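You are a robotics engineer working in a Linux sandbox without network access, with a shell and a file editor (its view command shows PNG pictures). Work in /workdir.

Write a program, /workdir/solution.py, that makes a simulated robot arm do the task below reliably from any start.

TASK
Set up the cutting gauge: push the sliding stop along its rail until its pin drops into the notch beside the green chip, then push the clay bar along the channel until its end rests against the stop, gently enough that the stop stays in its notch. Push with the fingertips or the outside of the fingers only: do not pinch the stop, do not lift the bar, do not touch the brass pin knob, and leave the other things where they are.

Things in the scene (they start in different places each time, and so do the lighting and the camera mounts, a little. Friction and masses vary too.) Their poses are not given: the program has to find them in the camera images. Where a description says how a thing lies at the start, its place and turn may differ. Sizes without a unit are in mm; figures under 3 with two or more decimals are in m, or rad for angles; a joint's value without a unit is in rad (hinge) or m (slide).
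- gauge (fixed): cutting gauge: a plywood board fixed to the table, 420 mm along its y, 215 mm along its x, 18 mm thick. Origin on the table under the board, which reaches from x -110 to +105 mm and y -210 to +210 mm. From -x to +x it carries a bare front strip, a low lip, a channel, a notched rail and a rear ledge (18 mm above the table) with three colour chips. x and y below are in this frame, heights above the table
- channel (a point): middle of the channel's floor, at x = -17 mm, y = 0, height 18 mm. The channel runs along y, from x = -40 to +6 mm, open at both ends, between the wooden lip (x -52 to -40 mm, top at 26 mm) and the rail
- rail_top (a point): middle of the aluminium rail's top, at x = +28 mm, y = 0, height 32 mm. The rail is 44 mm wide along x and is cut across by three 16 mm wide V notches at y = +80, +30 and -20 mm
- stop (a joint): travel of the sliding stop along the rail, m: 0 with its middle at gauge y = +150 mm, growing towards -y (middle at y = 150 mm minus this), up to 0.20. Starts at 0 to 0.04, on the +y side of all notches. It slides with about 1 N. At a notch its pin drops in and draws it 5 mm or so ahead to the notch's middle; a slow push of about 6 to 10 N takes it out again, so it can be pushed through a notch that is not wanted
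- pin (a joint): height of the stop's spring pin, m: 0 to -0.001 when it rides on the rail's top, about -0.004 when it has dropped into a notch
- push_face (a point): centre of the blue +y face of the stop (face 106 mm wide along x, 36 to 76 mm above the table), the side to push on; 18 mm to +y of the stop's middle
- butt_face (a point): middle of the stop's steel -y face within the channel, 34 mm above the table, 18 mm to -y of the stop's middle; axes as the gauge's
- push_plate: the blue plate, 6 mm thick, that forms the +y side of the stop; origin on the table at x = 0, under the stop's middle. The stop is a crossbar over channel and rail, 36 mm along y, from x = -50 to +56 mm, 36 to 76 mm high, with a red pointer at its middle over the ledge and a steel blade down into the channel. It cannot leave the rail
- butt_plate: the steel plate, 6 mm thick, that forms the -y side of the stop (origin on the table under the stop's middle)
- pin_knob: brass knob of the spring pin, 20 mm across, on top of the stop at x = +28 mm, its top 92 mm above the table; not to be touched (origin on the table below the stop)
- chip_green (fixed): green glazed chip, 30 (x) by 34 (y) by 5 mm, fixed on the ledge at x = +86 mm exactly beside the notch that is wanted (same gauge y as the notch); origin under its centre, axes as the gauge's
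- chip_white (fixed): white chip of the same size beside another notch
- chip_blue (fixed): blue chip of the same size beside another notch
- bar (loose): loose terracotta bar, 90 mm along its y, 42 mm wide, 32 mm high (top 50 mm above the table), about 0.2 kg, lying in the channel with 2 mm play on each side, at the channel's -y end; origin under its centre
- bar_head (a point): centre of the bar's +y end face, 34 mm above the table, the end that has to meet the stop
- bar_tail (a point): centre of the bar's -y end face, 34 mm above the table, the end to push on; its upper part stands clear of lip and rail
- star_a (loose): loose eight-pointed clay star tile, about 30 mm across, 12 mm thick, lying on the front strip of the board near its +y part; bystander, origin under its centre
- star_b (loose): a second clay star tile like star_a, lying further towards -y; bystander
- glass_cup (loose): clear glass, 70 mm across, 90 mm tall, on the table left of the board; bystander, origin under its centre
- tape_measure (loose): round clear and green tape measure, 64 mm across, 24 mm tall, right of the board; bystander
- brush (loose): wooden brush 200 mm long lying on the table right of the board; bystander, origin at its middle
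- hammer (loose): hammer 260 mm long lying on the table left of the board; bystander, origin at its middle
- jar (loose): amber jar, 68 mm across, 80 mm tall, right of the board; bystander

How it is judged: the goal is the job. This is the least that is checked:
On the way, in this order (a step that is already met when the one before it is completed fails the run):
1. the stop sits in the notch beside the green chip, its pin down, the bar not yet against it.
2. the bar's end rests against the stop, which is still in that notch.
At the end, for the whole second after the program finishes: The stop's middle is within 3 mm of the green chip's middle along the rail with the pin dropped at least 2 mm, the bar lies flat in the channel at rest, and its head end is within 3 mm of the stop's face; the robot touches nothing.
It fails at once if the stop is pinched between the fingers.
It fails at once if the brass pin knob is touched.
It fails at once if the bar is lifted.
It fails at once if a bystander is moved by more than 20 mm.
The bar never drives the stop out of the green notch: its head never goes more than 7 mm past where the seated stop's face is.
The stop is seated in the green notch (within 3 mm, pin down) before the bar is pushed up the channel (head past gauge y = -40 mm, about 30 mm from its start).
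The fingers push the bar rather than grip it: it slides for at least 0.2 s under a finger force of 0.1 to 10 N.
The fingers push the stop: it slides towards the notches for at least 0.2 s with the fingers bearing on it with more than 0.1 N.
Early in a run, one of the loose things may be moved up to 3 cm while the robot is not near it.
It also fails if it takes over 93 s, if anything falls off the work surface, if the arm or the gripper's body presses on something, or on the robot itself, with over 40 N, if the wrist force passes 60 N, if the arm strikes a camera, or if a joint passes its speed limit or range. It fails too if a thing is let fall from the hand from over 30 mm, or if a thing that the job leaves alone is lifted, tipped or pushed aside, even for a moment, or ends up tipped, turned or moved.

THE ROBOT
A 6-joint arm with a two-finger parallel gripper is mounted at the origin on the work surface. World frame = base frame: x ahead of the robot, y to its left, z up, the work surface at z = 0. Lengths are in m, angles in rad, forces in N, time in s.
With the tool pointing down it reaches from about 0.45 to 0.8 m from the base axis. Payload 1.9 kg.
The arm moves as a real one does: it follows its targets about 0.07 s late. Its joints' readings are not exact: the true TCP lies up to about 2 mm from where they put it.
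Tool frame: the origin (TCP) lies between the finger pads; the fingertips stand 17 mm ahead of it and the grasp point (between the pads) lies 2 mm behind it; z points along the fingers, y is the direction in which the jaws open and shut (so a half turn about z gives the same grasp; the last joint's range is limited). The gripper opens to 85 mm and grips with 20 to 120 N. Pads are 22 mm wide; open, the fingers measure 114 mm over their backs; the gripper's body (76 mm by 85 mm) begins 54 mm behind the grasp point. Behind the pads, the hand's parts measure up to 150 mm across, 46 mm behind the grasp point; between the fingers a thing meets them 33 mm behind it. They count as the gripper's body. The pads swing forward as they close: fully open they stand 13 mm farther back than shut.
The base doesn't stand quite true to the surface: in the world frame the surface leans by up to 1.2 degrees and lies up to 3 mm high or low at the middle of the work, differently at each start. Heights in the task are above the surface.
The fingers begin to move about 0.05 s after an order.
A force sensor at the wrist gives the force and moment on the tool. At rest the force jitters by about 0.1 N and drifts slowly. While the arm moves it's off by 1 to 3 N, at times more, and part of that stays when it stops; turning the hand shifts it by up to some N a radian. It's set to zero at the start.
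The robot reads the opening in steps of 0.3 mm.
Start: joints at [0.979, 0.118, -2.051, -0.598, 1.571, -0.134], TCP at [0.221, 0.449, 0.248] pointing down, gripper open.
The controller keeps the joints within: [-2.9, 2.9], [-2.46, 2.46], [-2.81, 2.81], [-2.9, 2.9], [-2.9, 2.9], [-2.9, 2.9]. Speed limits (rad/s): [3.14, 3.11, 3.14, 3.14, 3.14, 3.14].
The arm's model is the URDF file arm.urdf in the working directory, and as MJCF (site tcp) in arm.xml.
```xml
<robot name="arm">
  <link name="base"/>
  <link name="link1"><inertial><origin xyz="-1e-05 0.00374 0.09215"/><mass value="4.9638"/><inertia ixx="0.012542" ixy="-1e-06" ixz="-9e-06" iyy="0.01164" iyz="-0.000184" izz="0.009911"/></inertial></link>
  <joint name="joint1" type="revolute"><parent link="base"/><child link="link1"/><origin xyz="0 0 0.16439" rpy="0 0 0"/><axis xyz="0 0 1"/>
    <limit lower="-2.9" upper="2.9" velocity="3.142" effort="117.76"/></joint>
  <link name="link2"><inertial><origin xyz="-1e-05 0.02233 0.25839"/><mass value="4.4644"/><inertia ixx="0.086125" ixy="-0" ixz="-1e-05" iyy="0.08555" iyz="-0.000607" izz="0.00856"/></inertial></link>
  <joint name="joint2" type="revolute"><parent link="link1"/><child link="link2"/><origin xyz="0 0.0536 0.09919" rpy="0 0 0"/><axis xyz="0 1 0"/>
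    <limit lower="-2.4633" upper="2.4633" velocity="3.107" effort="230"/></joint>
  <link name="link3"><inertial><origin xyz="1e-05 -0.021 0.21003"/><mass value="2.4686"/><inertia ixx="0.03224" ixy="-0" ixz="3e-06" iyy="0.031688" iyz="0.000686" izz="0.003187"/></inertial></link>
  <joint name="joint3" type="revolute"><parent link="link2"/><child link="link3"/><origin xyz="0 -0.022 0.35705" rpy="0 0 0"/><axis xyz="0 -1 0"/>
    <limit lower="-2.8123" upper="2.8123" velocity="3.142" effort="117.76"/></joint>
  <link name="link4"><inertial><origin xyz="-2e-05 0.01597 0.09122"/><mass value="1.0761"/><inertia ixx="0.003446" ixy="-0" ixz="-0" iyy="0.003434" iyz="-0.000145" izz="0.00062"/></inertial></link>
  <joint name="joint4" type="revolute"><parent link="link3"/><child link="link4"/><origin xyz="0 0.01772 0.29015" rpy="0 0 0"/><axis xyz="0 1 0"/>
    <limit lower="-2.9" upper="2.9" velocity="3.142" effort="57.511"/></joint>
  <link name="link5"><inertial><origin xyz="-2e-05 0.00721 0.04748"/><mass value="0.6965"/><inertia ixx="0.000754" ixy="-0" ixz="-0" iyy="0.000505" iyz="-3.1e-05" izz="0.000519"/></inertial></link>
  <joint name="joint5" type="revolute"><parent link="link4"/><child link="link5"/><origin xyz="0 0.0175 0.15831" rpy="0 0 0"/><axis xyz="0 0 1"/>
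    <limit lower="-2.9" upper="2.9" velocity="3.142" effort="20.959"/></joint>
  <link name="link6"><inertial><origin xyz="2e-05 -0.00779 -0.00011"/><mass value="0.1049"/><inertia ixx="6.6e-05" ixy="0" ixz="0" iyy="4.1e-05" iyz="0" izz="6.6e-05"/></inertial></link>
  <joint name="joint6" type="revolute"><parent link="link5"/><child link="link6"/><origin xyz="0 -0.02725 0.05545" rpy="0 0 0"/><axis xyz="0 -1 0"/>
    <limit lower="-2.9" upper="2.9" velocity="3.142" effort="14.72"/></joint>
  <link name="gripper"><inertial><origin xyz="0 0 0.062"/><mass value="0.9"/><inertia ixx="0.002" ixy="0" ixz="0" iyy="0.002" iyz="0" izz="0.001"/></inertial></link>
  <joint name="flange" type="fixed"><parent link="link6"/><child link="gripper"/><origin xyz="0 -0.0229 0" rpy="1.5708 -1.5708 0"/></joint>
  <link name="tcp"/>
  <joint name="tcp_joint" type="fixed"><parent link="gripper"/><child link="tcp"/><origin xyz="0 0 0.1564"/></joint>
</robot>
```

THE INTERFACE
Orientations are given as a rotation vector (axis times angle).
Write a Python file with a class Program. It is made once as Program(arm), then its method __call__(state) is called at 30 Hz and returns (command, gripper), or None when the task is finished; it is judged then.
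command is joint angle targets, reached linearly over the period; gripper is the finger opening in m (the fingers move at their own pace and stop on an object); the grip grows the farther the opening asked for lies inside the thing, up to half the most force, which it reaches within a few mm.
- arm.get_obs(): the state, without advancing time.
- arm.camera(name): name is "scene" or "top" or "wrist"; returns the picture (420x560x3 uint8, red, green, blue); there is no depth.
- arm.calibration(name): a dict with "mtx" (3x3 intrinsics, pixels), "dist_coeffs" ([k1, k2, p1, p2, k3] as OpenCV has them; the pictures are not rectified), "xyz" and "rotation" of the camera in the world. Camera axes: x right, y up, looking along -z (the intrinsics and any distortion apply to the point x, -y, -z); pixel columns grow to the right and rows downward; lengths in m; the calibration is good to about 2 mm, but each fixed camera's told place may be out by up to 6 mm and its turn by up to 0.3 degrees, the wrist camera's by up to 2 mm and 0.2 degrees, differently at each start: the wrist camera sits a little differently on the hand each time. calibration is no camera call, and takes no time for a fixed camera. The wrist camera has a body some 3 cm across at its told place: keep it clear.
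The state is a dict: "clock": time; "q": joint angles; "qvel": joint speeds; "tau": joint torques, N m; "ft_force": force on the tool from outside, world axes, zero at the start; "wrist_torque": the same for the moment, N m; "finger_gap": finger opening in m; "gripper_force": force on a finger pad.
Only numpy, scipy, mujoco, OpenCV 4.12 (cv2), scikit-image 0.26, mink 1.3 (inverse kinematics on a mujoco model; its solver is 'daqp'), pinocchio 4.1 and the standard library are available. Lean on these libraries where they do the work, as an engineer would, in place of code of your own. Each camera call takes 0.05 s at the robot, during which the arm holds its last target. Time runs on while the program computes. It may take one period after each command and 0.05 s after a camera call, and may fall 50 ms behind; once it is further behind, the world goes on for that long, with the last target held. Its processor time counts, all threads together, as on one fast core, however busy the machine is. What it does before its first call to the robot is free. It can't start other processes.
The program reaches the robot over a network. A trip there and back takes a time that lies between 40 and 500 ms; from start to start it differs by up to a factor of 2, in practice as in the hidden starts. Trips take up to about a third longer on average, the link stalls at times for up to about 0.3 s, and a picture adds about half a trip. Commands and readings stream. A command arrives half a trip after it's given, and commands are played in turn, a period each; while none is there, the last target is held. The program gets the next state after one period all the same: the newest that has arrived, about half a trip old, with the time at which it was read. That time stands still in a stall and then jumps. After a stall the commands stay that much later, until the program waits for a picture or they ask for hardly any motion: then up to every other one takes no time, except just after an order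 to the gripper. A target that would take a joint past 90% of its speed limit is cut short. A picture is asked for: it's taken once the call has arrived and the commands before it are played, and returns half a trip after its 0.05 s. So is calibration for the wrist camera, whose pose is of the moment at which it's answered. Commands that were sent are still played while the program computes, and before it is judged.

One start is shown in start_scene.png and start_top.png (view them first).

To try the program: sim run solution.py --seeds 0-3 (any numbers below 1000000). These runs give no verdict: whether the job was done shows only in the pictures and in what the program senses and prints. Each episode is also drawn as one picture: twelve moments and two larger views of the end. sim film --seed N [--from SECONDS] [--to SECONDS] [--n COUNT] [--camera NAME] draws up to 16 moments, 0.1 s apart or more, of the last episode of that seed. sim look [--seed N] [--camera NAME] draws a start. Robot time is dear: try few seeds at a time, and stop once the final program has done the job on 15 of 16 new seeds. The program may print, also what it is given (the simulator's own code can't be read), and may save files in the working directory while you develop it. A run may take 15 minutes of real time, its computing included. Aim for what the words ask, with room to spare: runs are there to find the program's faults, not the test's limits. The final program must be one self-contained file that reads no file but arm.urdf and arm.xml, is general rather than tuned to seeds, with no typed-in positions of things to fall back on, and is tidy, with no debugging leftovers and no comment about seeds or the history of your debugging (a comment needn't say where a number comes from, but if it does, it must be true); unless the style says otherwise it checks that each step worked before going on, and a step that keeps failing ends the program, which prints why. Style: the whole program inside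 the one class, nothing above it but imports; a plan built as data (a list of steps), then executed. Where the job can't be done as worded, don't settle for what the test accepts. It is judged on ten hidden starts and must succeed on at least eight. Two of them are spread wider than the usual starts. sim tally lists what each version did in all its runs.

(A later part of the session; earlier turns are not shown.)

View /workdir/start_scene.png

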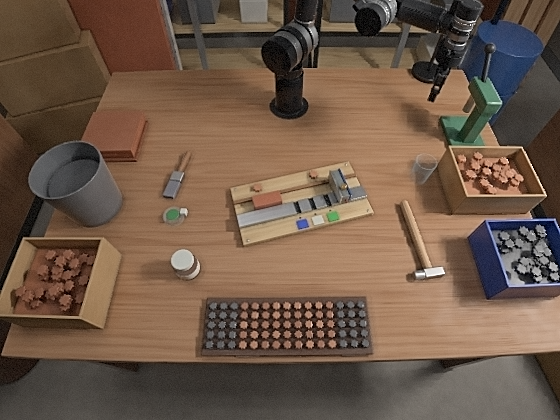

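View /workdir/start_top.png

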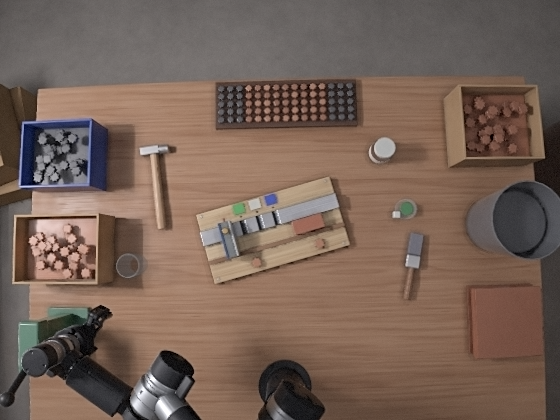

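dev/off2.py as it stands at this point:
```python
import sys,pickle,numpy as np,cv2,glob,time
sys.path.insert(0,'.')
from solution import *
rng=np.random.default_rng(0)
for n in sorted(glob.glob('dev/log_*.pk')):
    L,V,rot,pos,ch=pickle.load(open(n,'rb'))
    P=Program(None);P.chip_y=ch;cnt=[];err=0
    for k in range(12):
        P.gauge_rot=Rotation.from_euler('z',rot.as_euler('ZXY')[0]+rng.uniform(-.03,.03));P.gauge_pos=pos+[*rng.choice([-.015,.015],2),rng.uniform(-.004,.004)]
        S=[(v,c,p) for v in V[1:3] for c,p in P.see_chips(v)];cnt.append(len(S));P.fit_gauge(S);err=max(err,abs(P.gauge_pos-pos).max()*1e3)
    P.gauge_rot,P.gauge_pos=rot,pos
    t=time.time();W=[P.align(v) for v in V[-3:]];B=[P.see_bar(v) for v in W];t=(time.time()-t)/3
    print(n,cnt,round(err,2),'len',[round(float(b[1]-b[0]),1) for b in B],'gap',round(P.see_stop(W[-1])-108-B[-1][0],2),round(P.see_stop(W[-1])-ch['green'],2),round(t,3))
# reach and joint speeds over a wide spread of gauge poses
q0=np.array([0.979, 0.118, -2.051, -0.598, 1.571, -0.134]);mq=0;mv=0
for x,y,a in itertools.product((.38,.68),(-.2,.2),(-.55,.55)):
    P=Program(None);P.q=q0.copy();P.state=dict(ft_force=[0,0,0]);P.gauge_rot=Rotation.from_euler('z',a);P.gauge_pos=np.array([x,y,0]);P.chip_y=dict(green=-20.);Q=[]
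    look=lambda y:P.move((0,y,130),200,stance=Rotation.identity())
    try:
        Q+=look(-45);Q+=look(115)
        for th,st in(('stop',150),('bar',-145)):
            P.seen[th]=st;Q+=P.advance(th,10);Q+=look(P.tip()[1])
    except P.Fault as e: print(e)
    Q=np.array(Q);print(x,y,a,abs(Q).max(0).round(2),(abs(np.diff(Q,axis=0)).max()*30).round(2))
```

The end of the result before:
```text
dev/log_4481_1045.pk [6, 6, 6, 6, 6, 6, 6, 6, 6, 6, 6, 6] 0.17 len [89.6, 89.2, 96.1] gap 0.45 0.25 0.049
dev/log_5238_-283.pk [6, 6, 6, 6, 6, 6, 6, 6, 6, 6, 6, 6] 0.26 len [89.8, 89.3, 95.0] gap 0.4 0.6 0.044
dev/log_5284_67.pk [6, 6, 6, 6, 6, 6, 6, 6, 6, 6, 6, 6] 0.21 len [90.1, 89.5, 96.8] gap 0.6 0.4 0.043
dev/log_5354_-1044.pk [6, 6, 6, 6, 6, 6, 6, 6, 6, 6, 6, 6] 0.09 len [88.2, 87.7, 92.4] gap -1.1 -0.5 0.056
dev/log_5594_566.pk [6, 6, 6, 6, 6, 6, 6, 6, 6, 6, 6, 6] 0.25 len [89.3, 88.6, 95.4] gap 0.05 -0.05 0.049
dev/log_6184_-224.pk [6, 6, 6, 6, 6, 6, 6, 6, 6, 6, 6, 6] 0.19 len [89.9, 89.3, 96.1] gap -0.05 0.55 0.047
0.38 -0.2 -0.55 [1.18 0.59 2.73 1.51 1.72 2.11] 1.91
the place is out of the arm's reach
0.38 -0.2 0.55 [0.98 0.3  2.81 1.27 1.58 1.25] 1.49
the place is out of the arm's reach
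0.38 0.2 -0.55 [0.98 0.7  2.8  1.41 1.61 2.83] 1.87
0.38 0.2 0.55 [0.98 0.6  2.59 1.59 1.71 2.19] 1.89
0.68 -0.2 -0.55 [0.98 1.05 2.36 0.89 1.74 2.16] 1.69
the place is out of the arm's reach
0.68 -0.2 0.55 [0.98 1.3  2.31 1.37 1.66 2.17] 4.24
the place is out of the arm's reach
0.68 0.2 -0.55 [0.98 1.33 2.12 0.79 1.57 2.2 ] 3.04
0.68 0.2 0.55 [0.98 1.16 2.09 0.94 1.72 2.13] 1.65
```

```bash
cd /workdir; sed -i 's/(.38,.68),(-.2,.2),(-.55,.55)/(.42,.65),(-.14,.14),(-.4,.4)/' dev/off2.py; python dev/off2.py | tail -n +7
cat solution.py dev/tail.py > dev/inj.py; cat >> dev/inj.py <<'E'
    n1=n2=0
    def seat_stop(s,short):
        s.n1+=1; yield from super().seat_stop(-13 if s.n1==1 else short)
    def butt_bar(s,short,overrun,touch):
        s.n2+=1; yield from (super().butt_bar(6,-4,touch) if s.n2==1 else super().butt_bar(short,overrun,touch))
E
sim run dev/inj.py --seeds 2
```

```text
0.42 -0.14 -0.4 [1.   0.6  2.66 1.46 1.72 2.11] 1.9
the place is out of the arm's reach
0.42 -0.14 0.4 [0.98 0.3  2.81 1.46 1.57 0.96] 1.75
the place is out of the arm's reach
0.42 0.14 -0.4 [0.98 0.66 2.81 1.35 1.74 2.61] 2.04
0.42 0.14 0.4 [0.98 0.62 2.55 1.56 1.71 2.19] 1.87
0.65 -0.14 -0.4 [0.98 0.91 2.36 0.94 1.74 2.1 ] 1.71
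0.65 -0.14 0.4 [0.98 1.25 2.31 1.3  1.68 2.42] 1.66
0.65 0.14 -0.4 [0.98 1.11 2.18 1.28 1.74 2.46] 1.74
0.65 0.14 0.4 [0.98 1.   2.14 1.02 1.72 2.09] 1.68
seed 2: ran (73.33 s, 0.12 s of it while the program computed)
  peaks (forces smoothed over 0.04 s; joint_speed as a share of its limit): {'wrist_N': 8.13, 'joint_speed': 0.55}
  printed:
    coarse (array([-0.2543,  0.    ,  0.    ]), array([ 0.5028, -0.0969,  0.    ]), {'green': 30.0, 'blue': 80.0, 'white': -20.0})
    fine 6 [-0.2539  0.0077  0.    ] [ 0.4987 -0.0973 -0.0028]
    6.6 stop 122.80 hand 125.42
    16.4 stop 45.65 hand 53.00
    26.8 stop 17.10 hand 38.00
    stop seen -12.9 mm from the middle of the green notch
    seat the stop: the stop is not seated
    35.1 stop 29.60 hand 38.00
    stop seen -0.4 mm from the middle of the green notch
    37.0 bar -162.40 -73.30 len 89.10 9.500000018955221
    46.7 bar -88.40 0.80 len 89.20 -88.00000021337235
    58.8 bar -81.50 17.00 len 98.50 -81.20000021338788
    58.8 stop 29.70 hand -20.00
    stop seen -0.3 mm from the middle of the green notch
    bar seen +3.2 mm from the stop
    butt the bar: the bar was not both seen and felt to meet the stop
    71.5 bar -78.00 17.00 len 95.00 -77.16349583387341
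    71.5 stop 29.80 hand -20.00
    stop seen -0.2 mm from the middle of the green notch
    bar seen -0.2 mm from the stop
    done
    saved 4987_-972 {('stop', -1): np.float64(-17.35000039336841), ('stop', 1): 18.0, ('bar', 1): np.float64(44.70000021338058)} maxq [0.98 0.67 2.51 1.28 1.75 2.  ]
seed 2 drawn, picture: /workdir/pics/film_8_2.png
1 run
```

```bash
cd /workdir; sed -n 1,330p solution.py; awk 'length>120' solution.py
```

```bash
cd /workdir; sim run solution.py --seeds 1000-1003
```

```text
import itertools

import cv2
import mink
import mujoco
import numpy as np
from scipy import ndimage
from scipy.optimize import least_squares
from scipy.spatial.transform import Rotation


class Program:
    """Seats the gauge's stop in the green notch, then butts the clay bar against it.

    The hand stays shut. It looks from above, turned across the channel, and pushes with the
    corner of one fingertip. Each thing is first pushed most of the way and looked at, which
    shows the offset between camera and fingertip, and then pushed home.
    Lengths are in mm in the gauge's frame unless they are said to be in the world (m).
    """

    class Fault(Exception):
        """A step did not work."""

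    RATE = 30
    TRIES = 3
    TIME_LIMIT = 80.0       # s, after which no step is tried again

    # The gauge and the things on it.
    NOTCH_Y = (80.0, 30.0, -20.0)
    CHIP_X, CHIP_Z, CHIP_AREA = 86.0, 21.5, 30.0 * 34.0
    RAIL_X, CHANNEL_X, BOARD_END = 28.0, -17.0, 210.0
    POINTER_Z, BAR_TOP = 53.0, 50.0
    HALF = dict(stop=18.0, bar=45.0)            # half lengths along y
    PUSH_Z = dict(stop=62.0, bar=37.0)
    MOST_FORCE = dict(stop=25.0, bar=8.0)       # N

    # The hand. "The tip" is the fingertip corner that pushes.
    TIP = np.array([0.011, -0.008, 0.017])      # in the tool frame, m
    LEAN, SKEW = np.radians([10.0, 6.0])        # put the tip ahead of the rest of the hand
    STAND_OFF = 10.0                            # from the tip to a face while going down beside it
    HOVER_X, HOVER_Z = 0.0, 130.0

    # Speeds, mm/s and rad/s.
    TRAVEL, LOWER, PUSH, SLOW, CREEP = 200.0, 80.0, 25.0, 10.0, 0.6
    TURN = 1.5

    def __init__(self, arm):
        self.arm = arm
        self.model = mujoco.MjModel.from_xml_path("arm.xml")
        self.data = mujoco.MjData(self.model)
        self.config = mink.Configuration(self.model)
        self.ik_task = mink.FrameTask("tcp", "site", position_cost=1.0, orientation_cost=0.3)
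        self.ik_limits = [mink.ConfigurationLimit(self.model)]
        self.state = self.q = None
        self.gauge_rot = self.gauge_pos = None      # the gauge's pose in the world
        self.wrist = None                           # the wrist camera's pose on the tool, and its lens
        self.chip_y = {}
        self.seen = {}          # thing -> y of its middle, forgotten when it is pushed
        self.lead = {}          # (thing, heading) -> y of its middle minus y of the tip pushing it
        self.heading = 0        # way of the current or last push along y: +1 or -1
        self.pushed_to = None   # y of the tip at the end of the last push
        self.felt_stop = False
        self.plan = [
            dict(name="find the gauge", act=self.spot_gauge, args=dict(cameras=("top", "scene"))),
            dict(name="survey the gauge", act=self.survey_gauge, args=dict(stations=(-45.0, 115.0))),
            dict(name="bring the stop up", act=self.advance, args=dict(thing="stop", short=15.0),
                 check=lambda: self.check_advanced("stop")),
            dict(name="seat the stop", act=self.seat_stop, args=dict(short=2.5),
                 check=self.check_seated),
            dict(name="bring the bar up", act=self.advance, args=dict(thing="bar", short=10.0),
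                 check=lambda: self.check_advanced("bar")),
            dict(name="butt the bar", act=self.butt_bar, args=dict(short=2.5, overrun=2.0, touch=1.0),
                 check=self.check_butted),
        ]
        self.commands = self.execute()

    def __call__(self, state):
        self.state = state
        if self.q is None:
            self.q = np.array(state["q"], float)
        q = next(self.commands, None)
        return None if q is None else (q, 0.0)

    def execute(self):
        """Runs the plan, yielding one joint target per period."""
        for step in self.plan:
            for _ in range(self.TRIES):
                try:
                    yield from step["act"](**step["args"])
                    if "check" in step:
                        yield from step["check"]()
                    break
                except self.Fault as fault:
                    print(f"{step['name']}: {fault}")
                    yield from self.back_off()
                    if self.state["clock"] > self.TIME_LIMIT:
                        print(f"giving up: no time left to {step['name']}")
                        return
            else:
                print(f"giving up: could not {step['name']} in {self.TRIES} tries")
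                return
        print("done")

    # ---------------------------------------------------------------- steps

    def spot_gauge(self, cameras):
        """Rough pose of the gauge, and the order of its chips, from a fixed camera."""
        yield self.q
        for name in cameras:
            found = self.match_chips(dict(self.lens(name), image=self.arm.camera(name)))
            if found:
                self.gauge_rot, self.gauge_pos, self.chip_y = found
                return
        raise self.Fault("no row of chips beside a rail is in view")

    def survey_gauge(self, stations):
        """Exact pose of the gauge from the chips, seen by the wrist camera from two places."""
        sightings = []
        for y in stations:
            view = yield from self.look_from(y)
            sightings += [(view, chip, point) for chip, point in self.see_chips(view)]
        if len(sightings) < 5:
            raise self.Fault(f"only {len(sightings)} sightings of chips")
        self.fit_gauge(sightings)
        self.seen["stop"] = self.see_stop(view)

    def advance(self, thing, short):
        """Pushes a thing to `short` before its goal, or half way if that is farther."""
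        distance = yield from self.get_behind(thing)
        yield from self.push(thing, min(short, distance / 2), self.PUSH)
        yield from self.withdraw()

    def check_advanced(self, thing):
        yield from self.find(thing, self.pushed_to + self.lead[thing, self.heading])
        self.learn_lead(thing)

    def seat_stop(self, short):
        """Pushes the stop to `short` before the notch's middle; its pin draws it the rest of the way."""
        yield from self.get_behind("stop")
        yield from self.push("stop", short, self.SLOW)
        yield from self.hold(0.3)
        yield from self.withdraw()

    def check_seated(self):
        yield from self.find("stop", self.goal("stop"))
        if self.heading * (self.goal("stop") - self.seen["stop"]) > 4.0:
            self.learn_lead("stop")
        self.require_seated()

    def butt_bar(self, short, overrun, touch):
        """Pushes the bar to `short` before the stop, then creeps on until the force rises by `touch` N."""
        yield from self.get_behind("bar")
        yield from self.push("bar", short, self.SLOW)
        forces, self.felt_stop = [], False
        for q in itertools.chain(self.push("bar", -overrun, self.CREEP), self.hold(0.6)):
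            yield q
            forces.append(-self.force()[1])
            if len(forces) > self.RATE and np.mean(forces[-4:]) > np.median(forces[:self.RATE]) + touch:
                self.felt_stop = True
                break
        yield from self.withdraw()

    def check_butted(self):
        view = yield from self.find("bar", self.goal("bar") + 5.0)
        self.seen["stop"] = self.see_stop(view)
        self.require_seated()
        gap = self.seen["stop"] - self.seen["bar"] - sum(self.HALF.values())
        print(f"bar seen {gap:+.1f} mm from the stop")
        if gap > 2.0 or not self.felt_stop:
            self.learn_lead("bar")
            raise self.Fault("the bar was not both seen and felt to meet the stop")

    def require_seated(self):
        off = self.seen["stop"] - self.goal("stop")
        print(f"stop seen {off:+.1f} mm from the middle of the green notch")
        if abs(off) > 1.5:
            raise self.Fault("the stop is not seated")

    # ---------------------------------------------------------------- pushing

    def goal(self, thing):
        """Where the thing's middle has to end."""
        return self.chip_y["green"] - (sum(self.HALF.values()) if thing == "bar" else 0.0)

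    def find(self, thing, y):
        """Measures a thing, looking first from above y. Returns the view used."""
        view = self.align((yield from self.look_from(y)))
        if thing == "stop":
            self.seen[thing] = self.see_stop(view)
            return view
        tail, head = self.see_bar(view)
        if not tail + 5.0 < self.to_gauge(view["pos"])[1] < head - 5.0:
            # Only from above the bar's top are both its end faces hidden.
            view = self.align((yield from self.look_from((tail + head) / 2)))
            tail, head = self.see_bar(view)
        length = 2 * self.HALF[thing]
        if not length - 6.0 < head - tail < length + 20.0:
            raise self.Fault(f"the bar seems {head - tail:.1f} mm long")
        # The stop's steel face mirrors the bar, which can make the head seem farther on.
        self.seen[thing] = (tail + min(head, tail + length)) / 2
        return view

    def get_behind(self, thing):
        """Lowers the tip behind a thing. Returns how far the thing has to go."""
        if thing not in self.seen:
            yield from self.find(thing, self.goal(thing) if thing == "stop" else -self.BOARD_END / 2)
        start = self.seen.pop(thing)
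        self.heading = -1 if thing == "stop" and start > self.goal(thing) else 1
        lead = self.lead.setdefault((thing, self.heading), self.heading * self.HALF[thing])
        y = start - lead - self.heading * self.STAND_OFF
        stance = Rotation.from_euler("ZYZ", (self.heading * np.pi / 2, -self.LEAN, -self.SKEW))
        yield from self.move((self.CHANNEL_X, y, self.HOVER_Z), self.TRAVEL, stance=stance)
        yield from self.move((self.CHANNEL_X, y, self.PUSH_Z[thing]), self.LOWER, limit=10.0)
        return abs(self.goal(thing) - start)

    def push(self, thing, short, speed):
        y = self.goal(thing) - self.heading * short - self.lead[thing, self.heading]
        yield from self.move((self.CHANNEL_X, y, self.PUSH_Z[thing]), speed, limit=self.MOST_FORCE[thing])

    def withdraw(self):
        self.pushed_to = self.tip()[1]
        yield from self.back_off()

    def back_off(self):
        """If the tip is down, draws it back from what it pushes and raises it."""
        if self.heading and self.tip()[2] < self.HOVER_Z - 10.0:
            yield from self.move(self.tip() - [0, self.heading * 5.0, 0], self.PUSH)
            yield from self.move((*self.tip()[:2], self.HOVER_Z), self.TRAVEL)

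    def learn_lead(self, thing):
        """Notes how far ahead of the tip the thing was left by the last push."""
        lead = self.seen[thing] - self.pushed_to
        if abs(lead - self.heading * self.HALF[thing]) > 7.0:
            raise self.Fault(f"the {thing} is at y = {self.seen[thing]:.1f} mm, not where it was pushed")
        self.lead[thing, self.heading] = lead

    # ---------------------------------------------------------------- motion

    def to_world(self, points):
        return self.gauge_rot.apply(np.asarray(points, float) / 1000) + self.gauge_pos

    def to_gauge(self, points):
        return self.gauge_rot.inv().apply(points - self.gauge_pos) * 1000

    def force(self):
        """Force on the hand along the gauge's axes, N."""
        return self.gauge_rot.inv().apply(np.array(self.state["ft_force"], float))

    def tool_pose(self, q):
        self.data.qpos[:] = q
        mujoco.mj_kinematics(self.model, self.data)
        site = self.data.site("tcp")
        return site.xpos.copy(), Rotation.from_matrix(site.xmat.reshape(3, 3))

    def tip(self):
        """Where the tip was last sent."""
        pos, rot = self.tool_pose(self.q)
        return self.to_gauge(pos + rot.apply(self.TIP))

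    def solve_ik(self, pos, rot):
        self.config.update(self.q)
        self.ik_task.set_target(mink.SE3.from_rotation_and_translation(mink.SO3.from_matrix(rot.as_matrix()), pos))
        for _ in range(6):
            velocity = mink.solve_ik(self.config, [self.ik_task], 1.0, "daqp", 1e-9, limits=self.ik_limits)
            self.config.integrate_inplace(velocity, 1.0)
            if np.abs(self.ik_task.compute_error(self.config)).max() < 2e-5:
                return self.config.q.copy()
        raise self.Fault("the place is out of the arm's reach")

    def move(self, tip, speed, stance=None, limit=np.inf):
        """Straight move of the tip; a fault if the force changes by over `limit` N.

        `stance` is the hand's turn from pointing straight down with its x along the gauge's.
        """
        rot0 = self.tool_pose(self.q)[1]
        rot1 = rot0 if stance is None else self.gauge_rot * stance * Rotation.from_euler("x", np.pi)
        turn = (rot1 * rot0.inv()).as_rotvec()
        pos0, pos1 = self.to_world([self.tip(), tip])
        seconds = max(np.linalg.norm(pos1 - pos0) * 1000 / speed, np.linalg.norm(turn) / self.TURN)
        ramp = np.hanning(14 if speed > self.PUSH else 8)[1:-1]
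        progress = np.cumsum(np.convolve(np.ones(int(seconds * self.RATE) + 1), ramp))
        rest = self.force()
        for share in progress / progress[-1]:
            rot = Rotation.from_rotvec(share * turn) * rot0
            self.q = self.solve_ik(pos0 + share * (pos1 - pos0) - rot.apply(self.TIP), rot)
            yield self.q
            load = np.linalg.norm(self.force() - rest)
            if load > limit:
                raise self.Fault(f"the hand meets {load:.0f} N")

    def hold(self, seconds):
        yield from itertools.repeat(self.q, round(seconds * self.RATE))

    # ---------------------------------------------------------------- cameras

    def lens(self, name):
        told = self.arm.calibration(name)
        return dict(mtx=np.array(told["mtx"], float), dist=np.array(told["dist_coeffs"], float),
                    pos=np.array(told["xyz"], float), rot=Rotation.from_rotvec(told["rotation"]))

    def look_from(self, y):
        """A wrist picture with its camera's pose, taken at rest above the gauge at y."""
        yield from self.move((self.HOVER_X, y - 1000 * self.TIP[1], self.HOVER_Z), self.TRAVEL,
                             stance=Rotation.identity())
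        yield from self.hold(0.4)
        image = self.arm.camera("wrist")
        told = self.lens("wrist") if self.wrist is None else None
        pos, rot = self.tool_pose(self.arm.get_obs()["q"])
        if told:
            self.wrist = dict(told, pos=rot.inv().apply(told["pos"] - pos), rot=rot.inv() * told["rot"])
        return dict(self.wrist, image=image, pos=pos + rot.apply(self.wrist["pos"]), rot=rot * self.wrist["rot"])

    @staticmethod
    def colours(view, points):
        """Red, green and blue at a 2-D array of world points; NaN outside the picture."""
        local = view["rot"].inv().apply(points.reshape(-1, 3) - view["pos"]) * [1, -1, -1]
        pixels = cv2.projectPoints(local, np.zeros(3), np.zeros(3), view["mtx"], view["dist"])[0]
        pixels[np.hypot(local[:, 0], local[:, 1]) > 1.4 * local[:, 2]] = -10
        pixels = pixels.reshape(*points.shape[:2], 2).astype(np.float32)
        return cv2.split(cv2.remap(view["image"].astype(np.float32), pixels, None, cv2.INTER_LINEAR,
                                   borderValue=(np.nan,) * 3))

    def plan_view(self, view, xs, ys, z):
        """The picture laid onto a grid at height z in the gauge's frame: rows xs, columns ys."""
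        grid = np.stack(np.broadcast_arrays(xs[:, None], ys[None, :], z), -1)
        return self.colours(view, self.to_world(grid.reshape(-1, 3)).reshape(grid.shape))

    @staticmethod
    def contrast(a, b):
        """Excess of one colour over another, nearly independent of the light."""
```

```text
seed 1000: ran (49.36 s, 0.17 s of it while the program computed)
  peaks (forces smoothed over 0.04 s; joint_speed as a share of its limit): {'wrist_N': 8.43, 'joint_speed': 0.59}
  printed:
    stop seen -0.6 mm from the middle of the green notch
    stop seen -0.2 mm from the middle of the green notch
    bar seen -0.2 mm from the stop
    done
seed 1001: ran (50.61 s, 0.11 s of it while the program computed)
  peaks (forces smoothed over 0.04 s; joint_speed as a share of its limit): {'wrist_N': 7.93, 'joint_speed': 0.56}
  printed:
    stop seen -0.3 mm from the middle of the green notch
    stop seen -0.3 mm from the middle of the green notch
    bar seen +0.2 mm from the stop
    done
seed 1002: ran (52.23 s, 0.16 s of it while the program computed)
  peaks (forces smoothed over 0.04 s; joint_speed as a share of its limit): {'wrist_N': 8.19, 'joint_speed': 0.56}
  printed:
    stop seen +0.1 mm from the middle of the green notch
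    stop seen +0.5 mm from the middle of the green notch
    bar seen +0.6 mm from the stop
    done
seed 1003: ran (52.18 s, 0.05 s of it while the program computed)
  peaks (forces smoothed over 0.04 s; joint_speed as a share of its limit): {'wrist_N': 8.06, 'joint_speed': 0.57}
  printed:
    stop seen -0.3 mm from the middle of the green notch
    stop seen -0.2 mm from the middle of the green notch
    bar seen +0.1 mm from the stop
    done
seed 1000 drawn, picture: /workdir/pics/film_12_1000.png
seed 1001 drawn, picture: /workdir/pics/film_12_1001.png
seed 1002 drawn, picture: /workdir/pics/film_12_1002.png
seed 1003 drawn, picture: /workdir/pics/film_12_1003.png
4 run
```

View /workdir/pics/film_12_1002.png

```bash
cd /workdir; p=$(sim film --seed 1002 --from 9 --to 48 --n 16 --camera wrist | grep -o '/workdir[^ ]*png'); echo $p; cp $p /tmp/z.png
```

View /tmp/z.png

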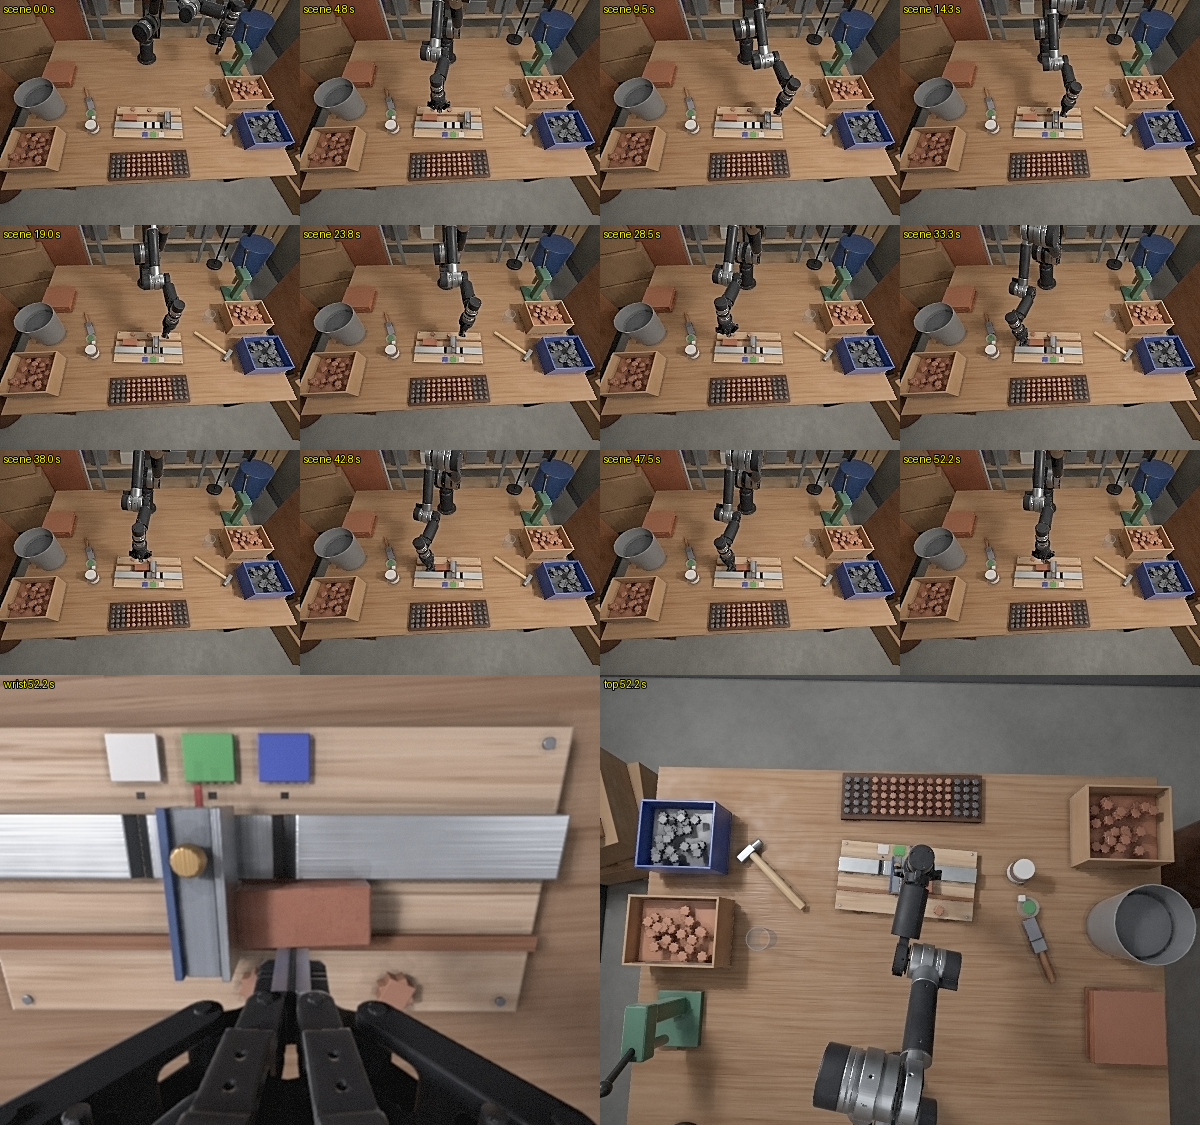

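```text
/workdir/pics/part_0_1002.png
```

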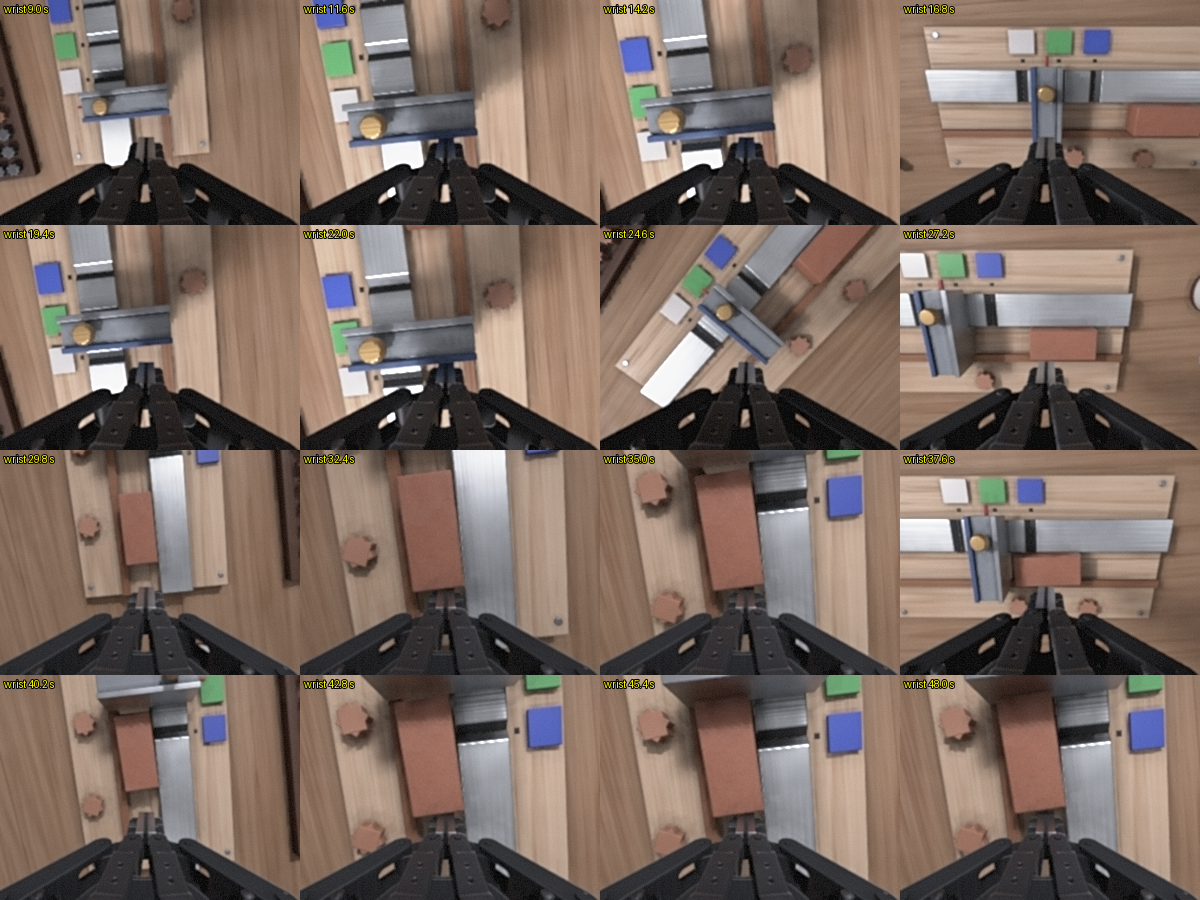

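```bash
cd /workdir; sim run solution.py --seeds 1004-1009 | grep -v drawn
```

```text
seed 1004: ran (52.16 s, 0.1 s of it while the program computed)
  peaks (forces smoothed over 0.04 s; joint_speed as a share of its limit): {'wrist_N': 3.38, 'joint_speed': 0.55}
  printed:
    stop seen +0.1 mm from the middle of the green notch
    stop seen +0.4 mm from the middle of the green notch
    bar seen +0.3 mm from the stop
    done
seed 1005: ran (50.48 s, 0.11 s of it while the program computed)
  peaks (forces smoothed over 0.04 s; joint_speed as a share of its limit): {'wrist_N': 8.09, 'joint_speed': 0.58}
  printed:
    stop seen -1.0 mm from the middle of the green notch
    stop seen -0.9 mm from the middle of the green notch
    bar seen +0.1 mm from the stop
    done
seed 1006: ran (50.9 s, 0.1 s of it while the program computed)
  peaks (forces smoothed over 0.04 s; joint_speed as a share of its limit): {'wrist_N': 8.76, 'joint_speed': 0.57}
  printed:
    stop seen +0.0 mm from the middle of the green notch
    stop seen +0.0 mm from the middle of the green notch
    bar seen -0.3 mm from the stop
    done
seed 1007: ran (51.04 s, 0.15 s of it while the program computed)
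  peaks (forces smoothed over 0.04 s; joint_speed as a share of its limit): {'wrist_N': 4.18, 'joint_speed': 0.58}
  printed:
    stop seen -0.1 mm from the middle of the green notch
    stop seen +0.1 mm from the middle of the green notch
    bar seen -0.3 mm from the stop
    done
seed 1008: ran (50.54 s, 0.1 s of it while the program computed)
  peaks (forces smoothed over 0.04 s; joint_speed as a share of its limit): {'wrist_N': 7.94, 'joint_speed': 0.6}
  printed:
    stop seen +0.0 mm from the middle of the green notch
    stop seen +0.0 mm from the middle of the green notch
    bar seen -0.1 mm from the stop
    done
seed 1009: ran (51.13 s)
  peaks (forces smoothed over 0.04 s; joint_speed as a share of its limit): {'wrist_N': 8.36, 'joint_speed': 0.55}
  printed:
    stop seen -0.3 mm from the middle of the green notch
    stop seen -0.1 mm from the middle of the green notch
    bar seen +0.4 mm from the stop
    done
6 run
```

```bash
cd /workdir; sim run solution.py --seeds 1010-1015 | grep -v drawn; python - <<'E'
import cv2,glob,numpy as np
T=[]
for s in range(1000,1016):
    im=cv2.imread(glob.glob(f'pics/film_*_{s}.png')[0])[675:1125,:600][20:370]
    t=cv2.resize(im,(450,262));cv2.putText(t,str(s),(380,250),0,.7,(255,255,255),2);T.append(t)
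cv2.imwrite('/tmp/z.png',np.vstack([np.hstack(T[i:i+4]) for i in range(0,16,4)]))
E
sim tally
```

View /tmp/z.png

```text
seed 1010: ran (52.6 s, 0.12 s of it while the program computed)
  peaks (forces smoothed over 0.04 s; joint_speed as a share of its limit): {'wrist_N': 2.95, 'joint_speed': 0.58}
  printed:
    stop seen +0.2 mm from the middle of the green notch
    stop seen +0.3 mm from the middle of the green notch
    bar seen +0.1 mm from the stop
    done
seed 1011: ran (51.44 s, 0.17 s of it while the program computed)
  peaks (forces smoothed over 0.04 s; joint_speed as a share of its limit): {'wrist_N': 9.67, 'joint_speed': 0.58}
  printed:
    stop seen -0.4 mm from the middle of the green notch
    stop seen -0.4 mm from the middle of the green notch
    bar seen +1.9 mm from the stop
    done
seed 1012: ran (51.53 s, 0.16 s of it while the program computed)
  peaks (forces smoothed over 0.04 s; joint_speed as a share of its limit): {'wrist_N': 8.27, 'joint_speed': 0.55}
  printed:
    stop seen -0.2 mm from the middle of the green notch
    stop seen -0.0 mm from the middle of the green notch
    bar seen -0.0 mm from the stop
    done
seed 1013: ran (50.58 s, 0.16 s of it while the program computed)
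  peaks (forces smoothed over 0.04 s; joint_speed as a share of its limit): {'wrist_N': 8.03, 'joint_speed': 0.57}
  printed:
    stop seen -0.2 mm from the middle of the green notch
    stop seen +0.1 mm from the middle of the green notch
    bar seen +0.5 mm from the stop
    done
seed 1014: ran (50.72 s, 0.15 s of it while the program computed)
  peaks (forces smoothed over 0.04 s; joint_speed as a share of its limit): {'wrist_N': 2.57, 'joint_speed': 0.56}
  printed:
    stop seen +0.2 mm from the middle of the green notch
    stop seen +0.2 mm from the middle of the green notch
    bar seen +0.2 mm from the stop
    done
seed 1015: ran (59.45 s, 0.36 s of it while the program computed)
  peaks (forces smoothed over 0.04 s; joint_speed as a share of its limit): {'wrist_N': 3.64, 'joint_speed': 0.55}
  printed:
    stop seen +0.3 mm from the middle of the green notch
    butt the bar: the bar seems 79.6 mm long
    butt the bar: the bar seems 78.1 mm long
    butt the bar: the bar seems 77.9 mm long
    giving up: could not butt the bar in 3 tries
6 run
version 1, dev/probe.py: 1 runs, on seeds 2; peak wrist force 1 N, highest fall 0 mm, largest shift of a thing to be left alone 0 mm
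version 2, dev/dbg.py: 1 runs, on seeds 3; peak wrist force 8 N, highest fall 0 mm, largest shift of a thing to be left alone 0 mm
version 3, dev/dbg.py: 1 runs, on seeds 4; peak wrist force 4 N, highest fall 0 mm, largest shift of a thing to be left alone 0 mm
version 4, dev/dbg.py: 4 runs, on seeds 35,41,44,46; peak wrist force 9 N, highest fall 0 mm, largest shift of a thing to be left alone 0 mm
version 5, dev/inj.py: 1 runs, on seeds 2; peak wrist force 8 N, highest fall 0 mm, largest shift of a thing to be left alone 0 mm
version 6, solution.py as it stands: 16 runs, on seeds 1000-1015; peak wrist force 10 N, highest fall 0 mm, largest shift of a thing to be left alone 0 mm
```

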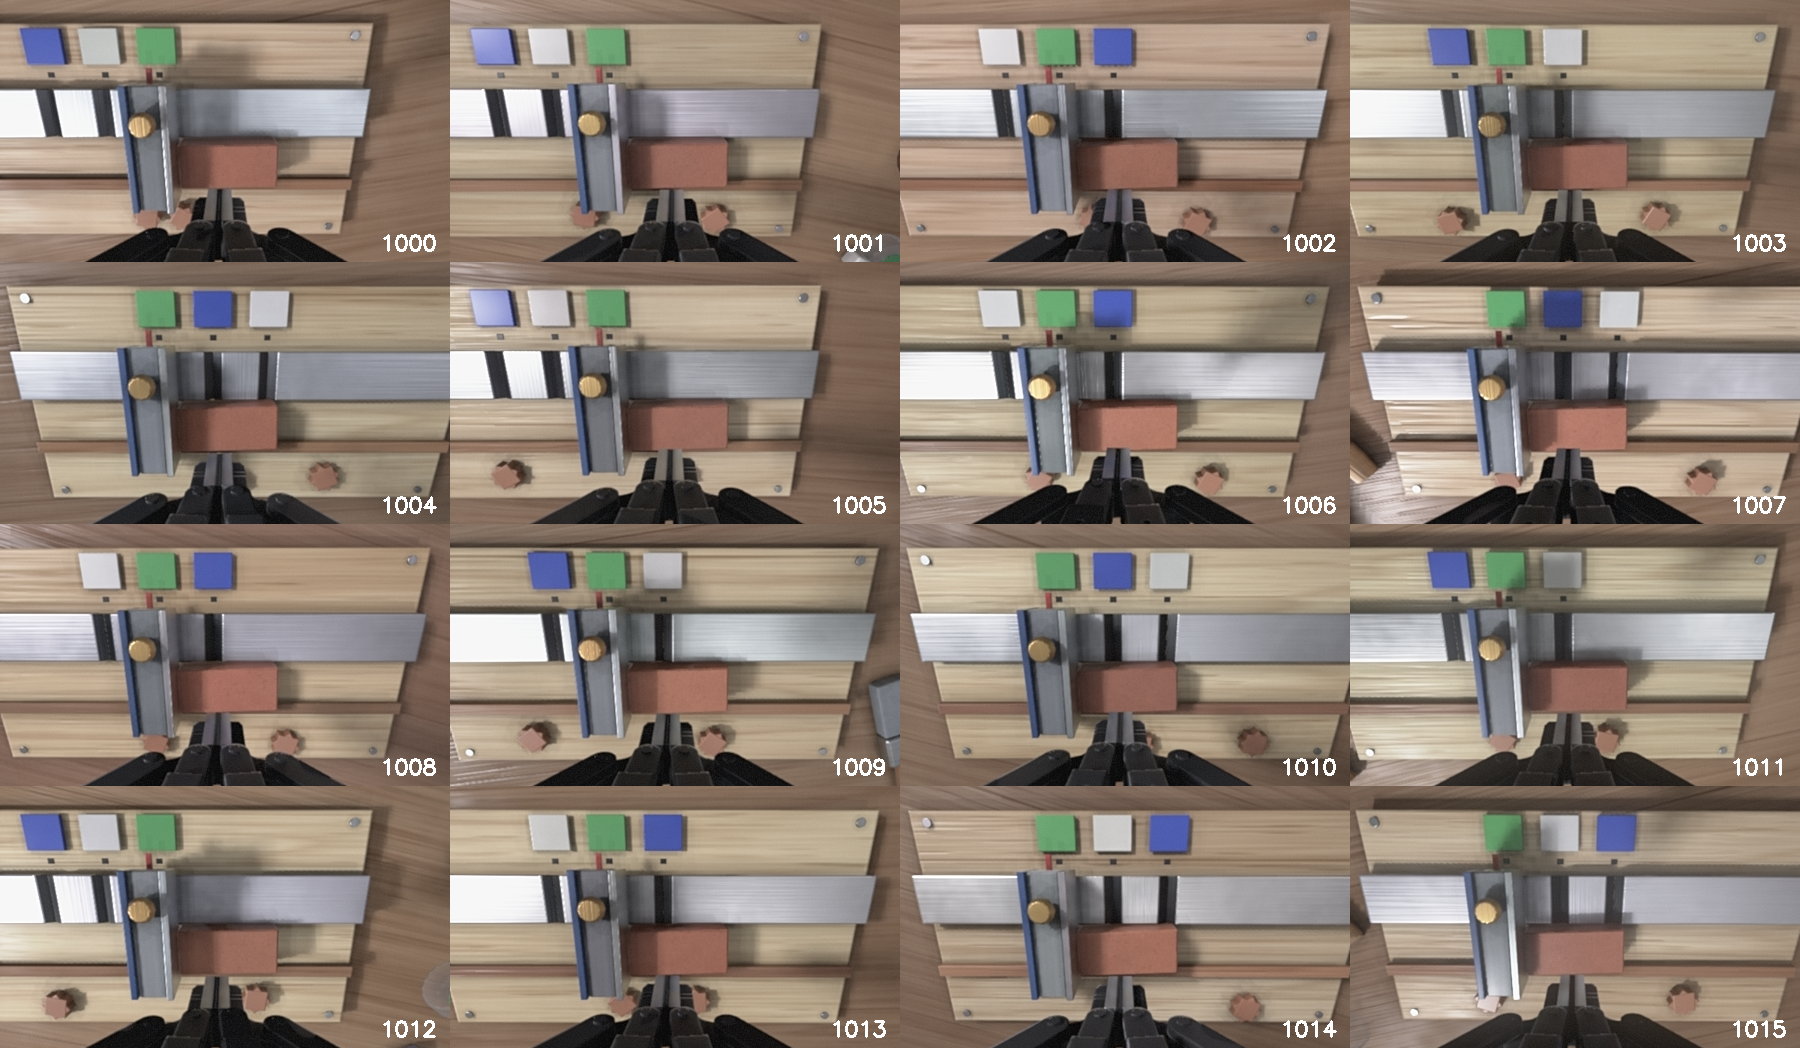

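```bash
cd /workdir; a=$(sim film --seed 1015 --from 45.5 --to 53 --n 8 --camera wrist | grep -o '/workdir[^ ]*png'); b=$(sim film --seed 1011 --from 44.5 --to 51.4 --n 8 --camera wrist | grep -o '/workdir[^ ]*png'); python - $a $b <<'E'
import cv2,glob,numpy as np,sys
T=[cv2.resize(cv2.imread(glob.glob(f'pics/film_*_{s}.png')[0])[675:1125,:600][40:290,130:400],(600,556),interpolation=cv2.INTER_CUBIC) for s in (1015,1011)]
F=[cv2.imread(p) for p in sys.argv[1:]];F=[cv2.resize(f,(1200,f.shape[0]*1200//f.shape[1])) for f in F]
cv2.imwrite('/tmp/z.png',np.vstack([np.hstack(T)]+F))
E
```

View /tmp/z.png

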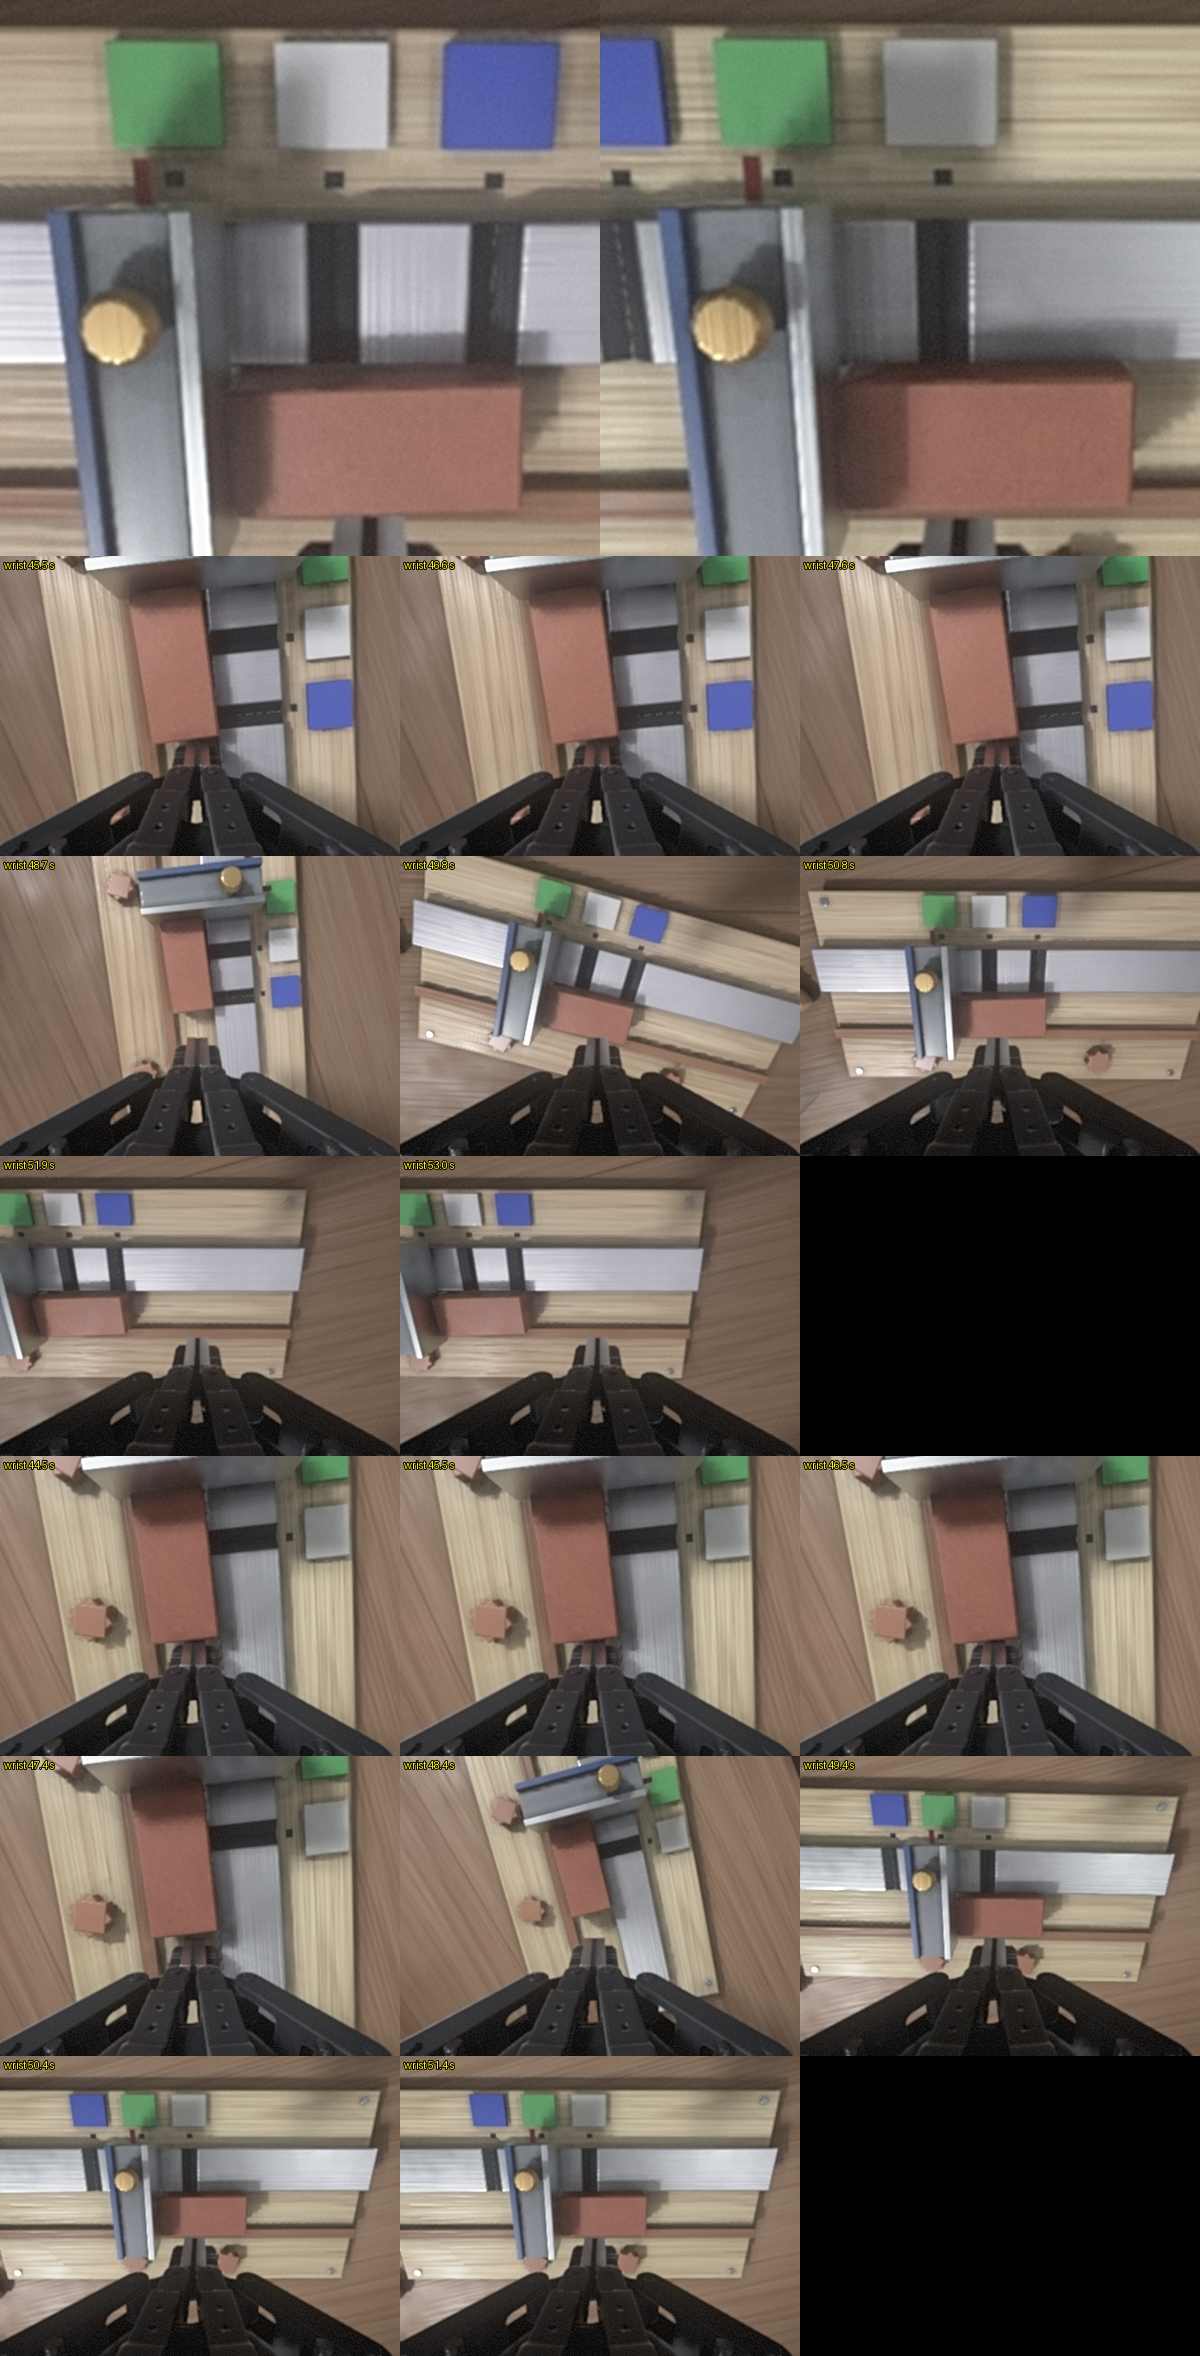

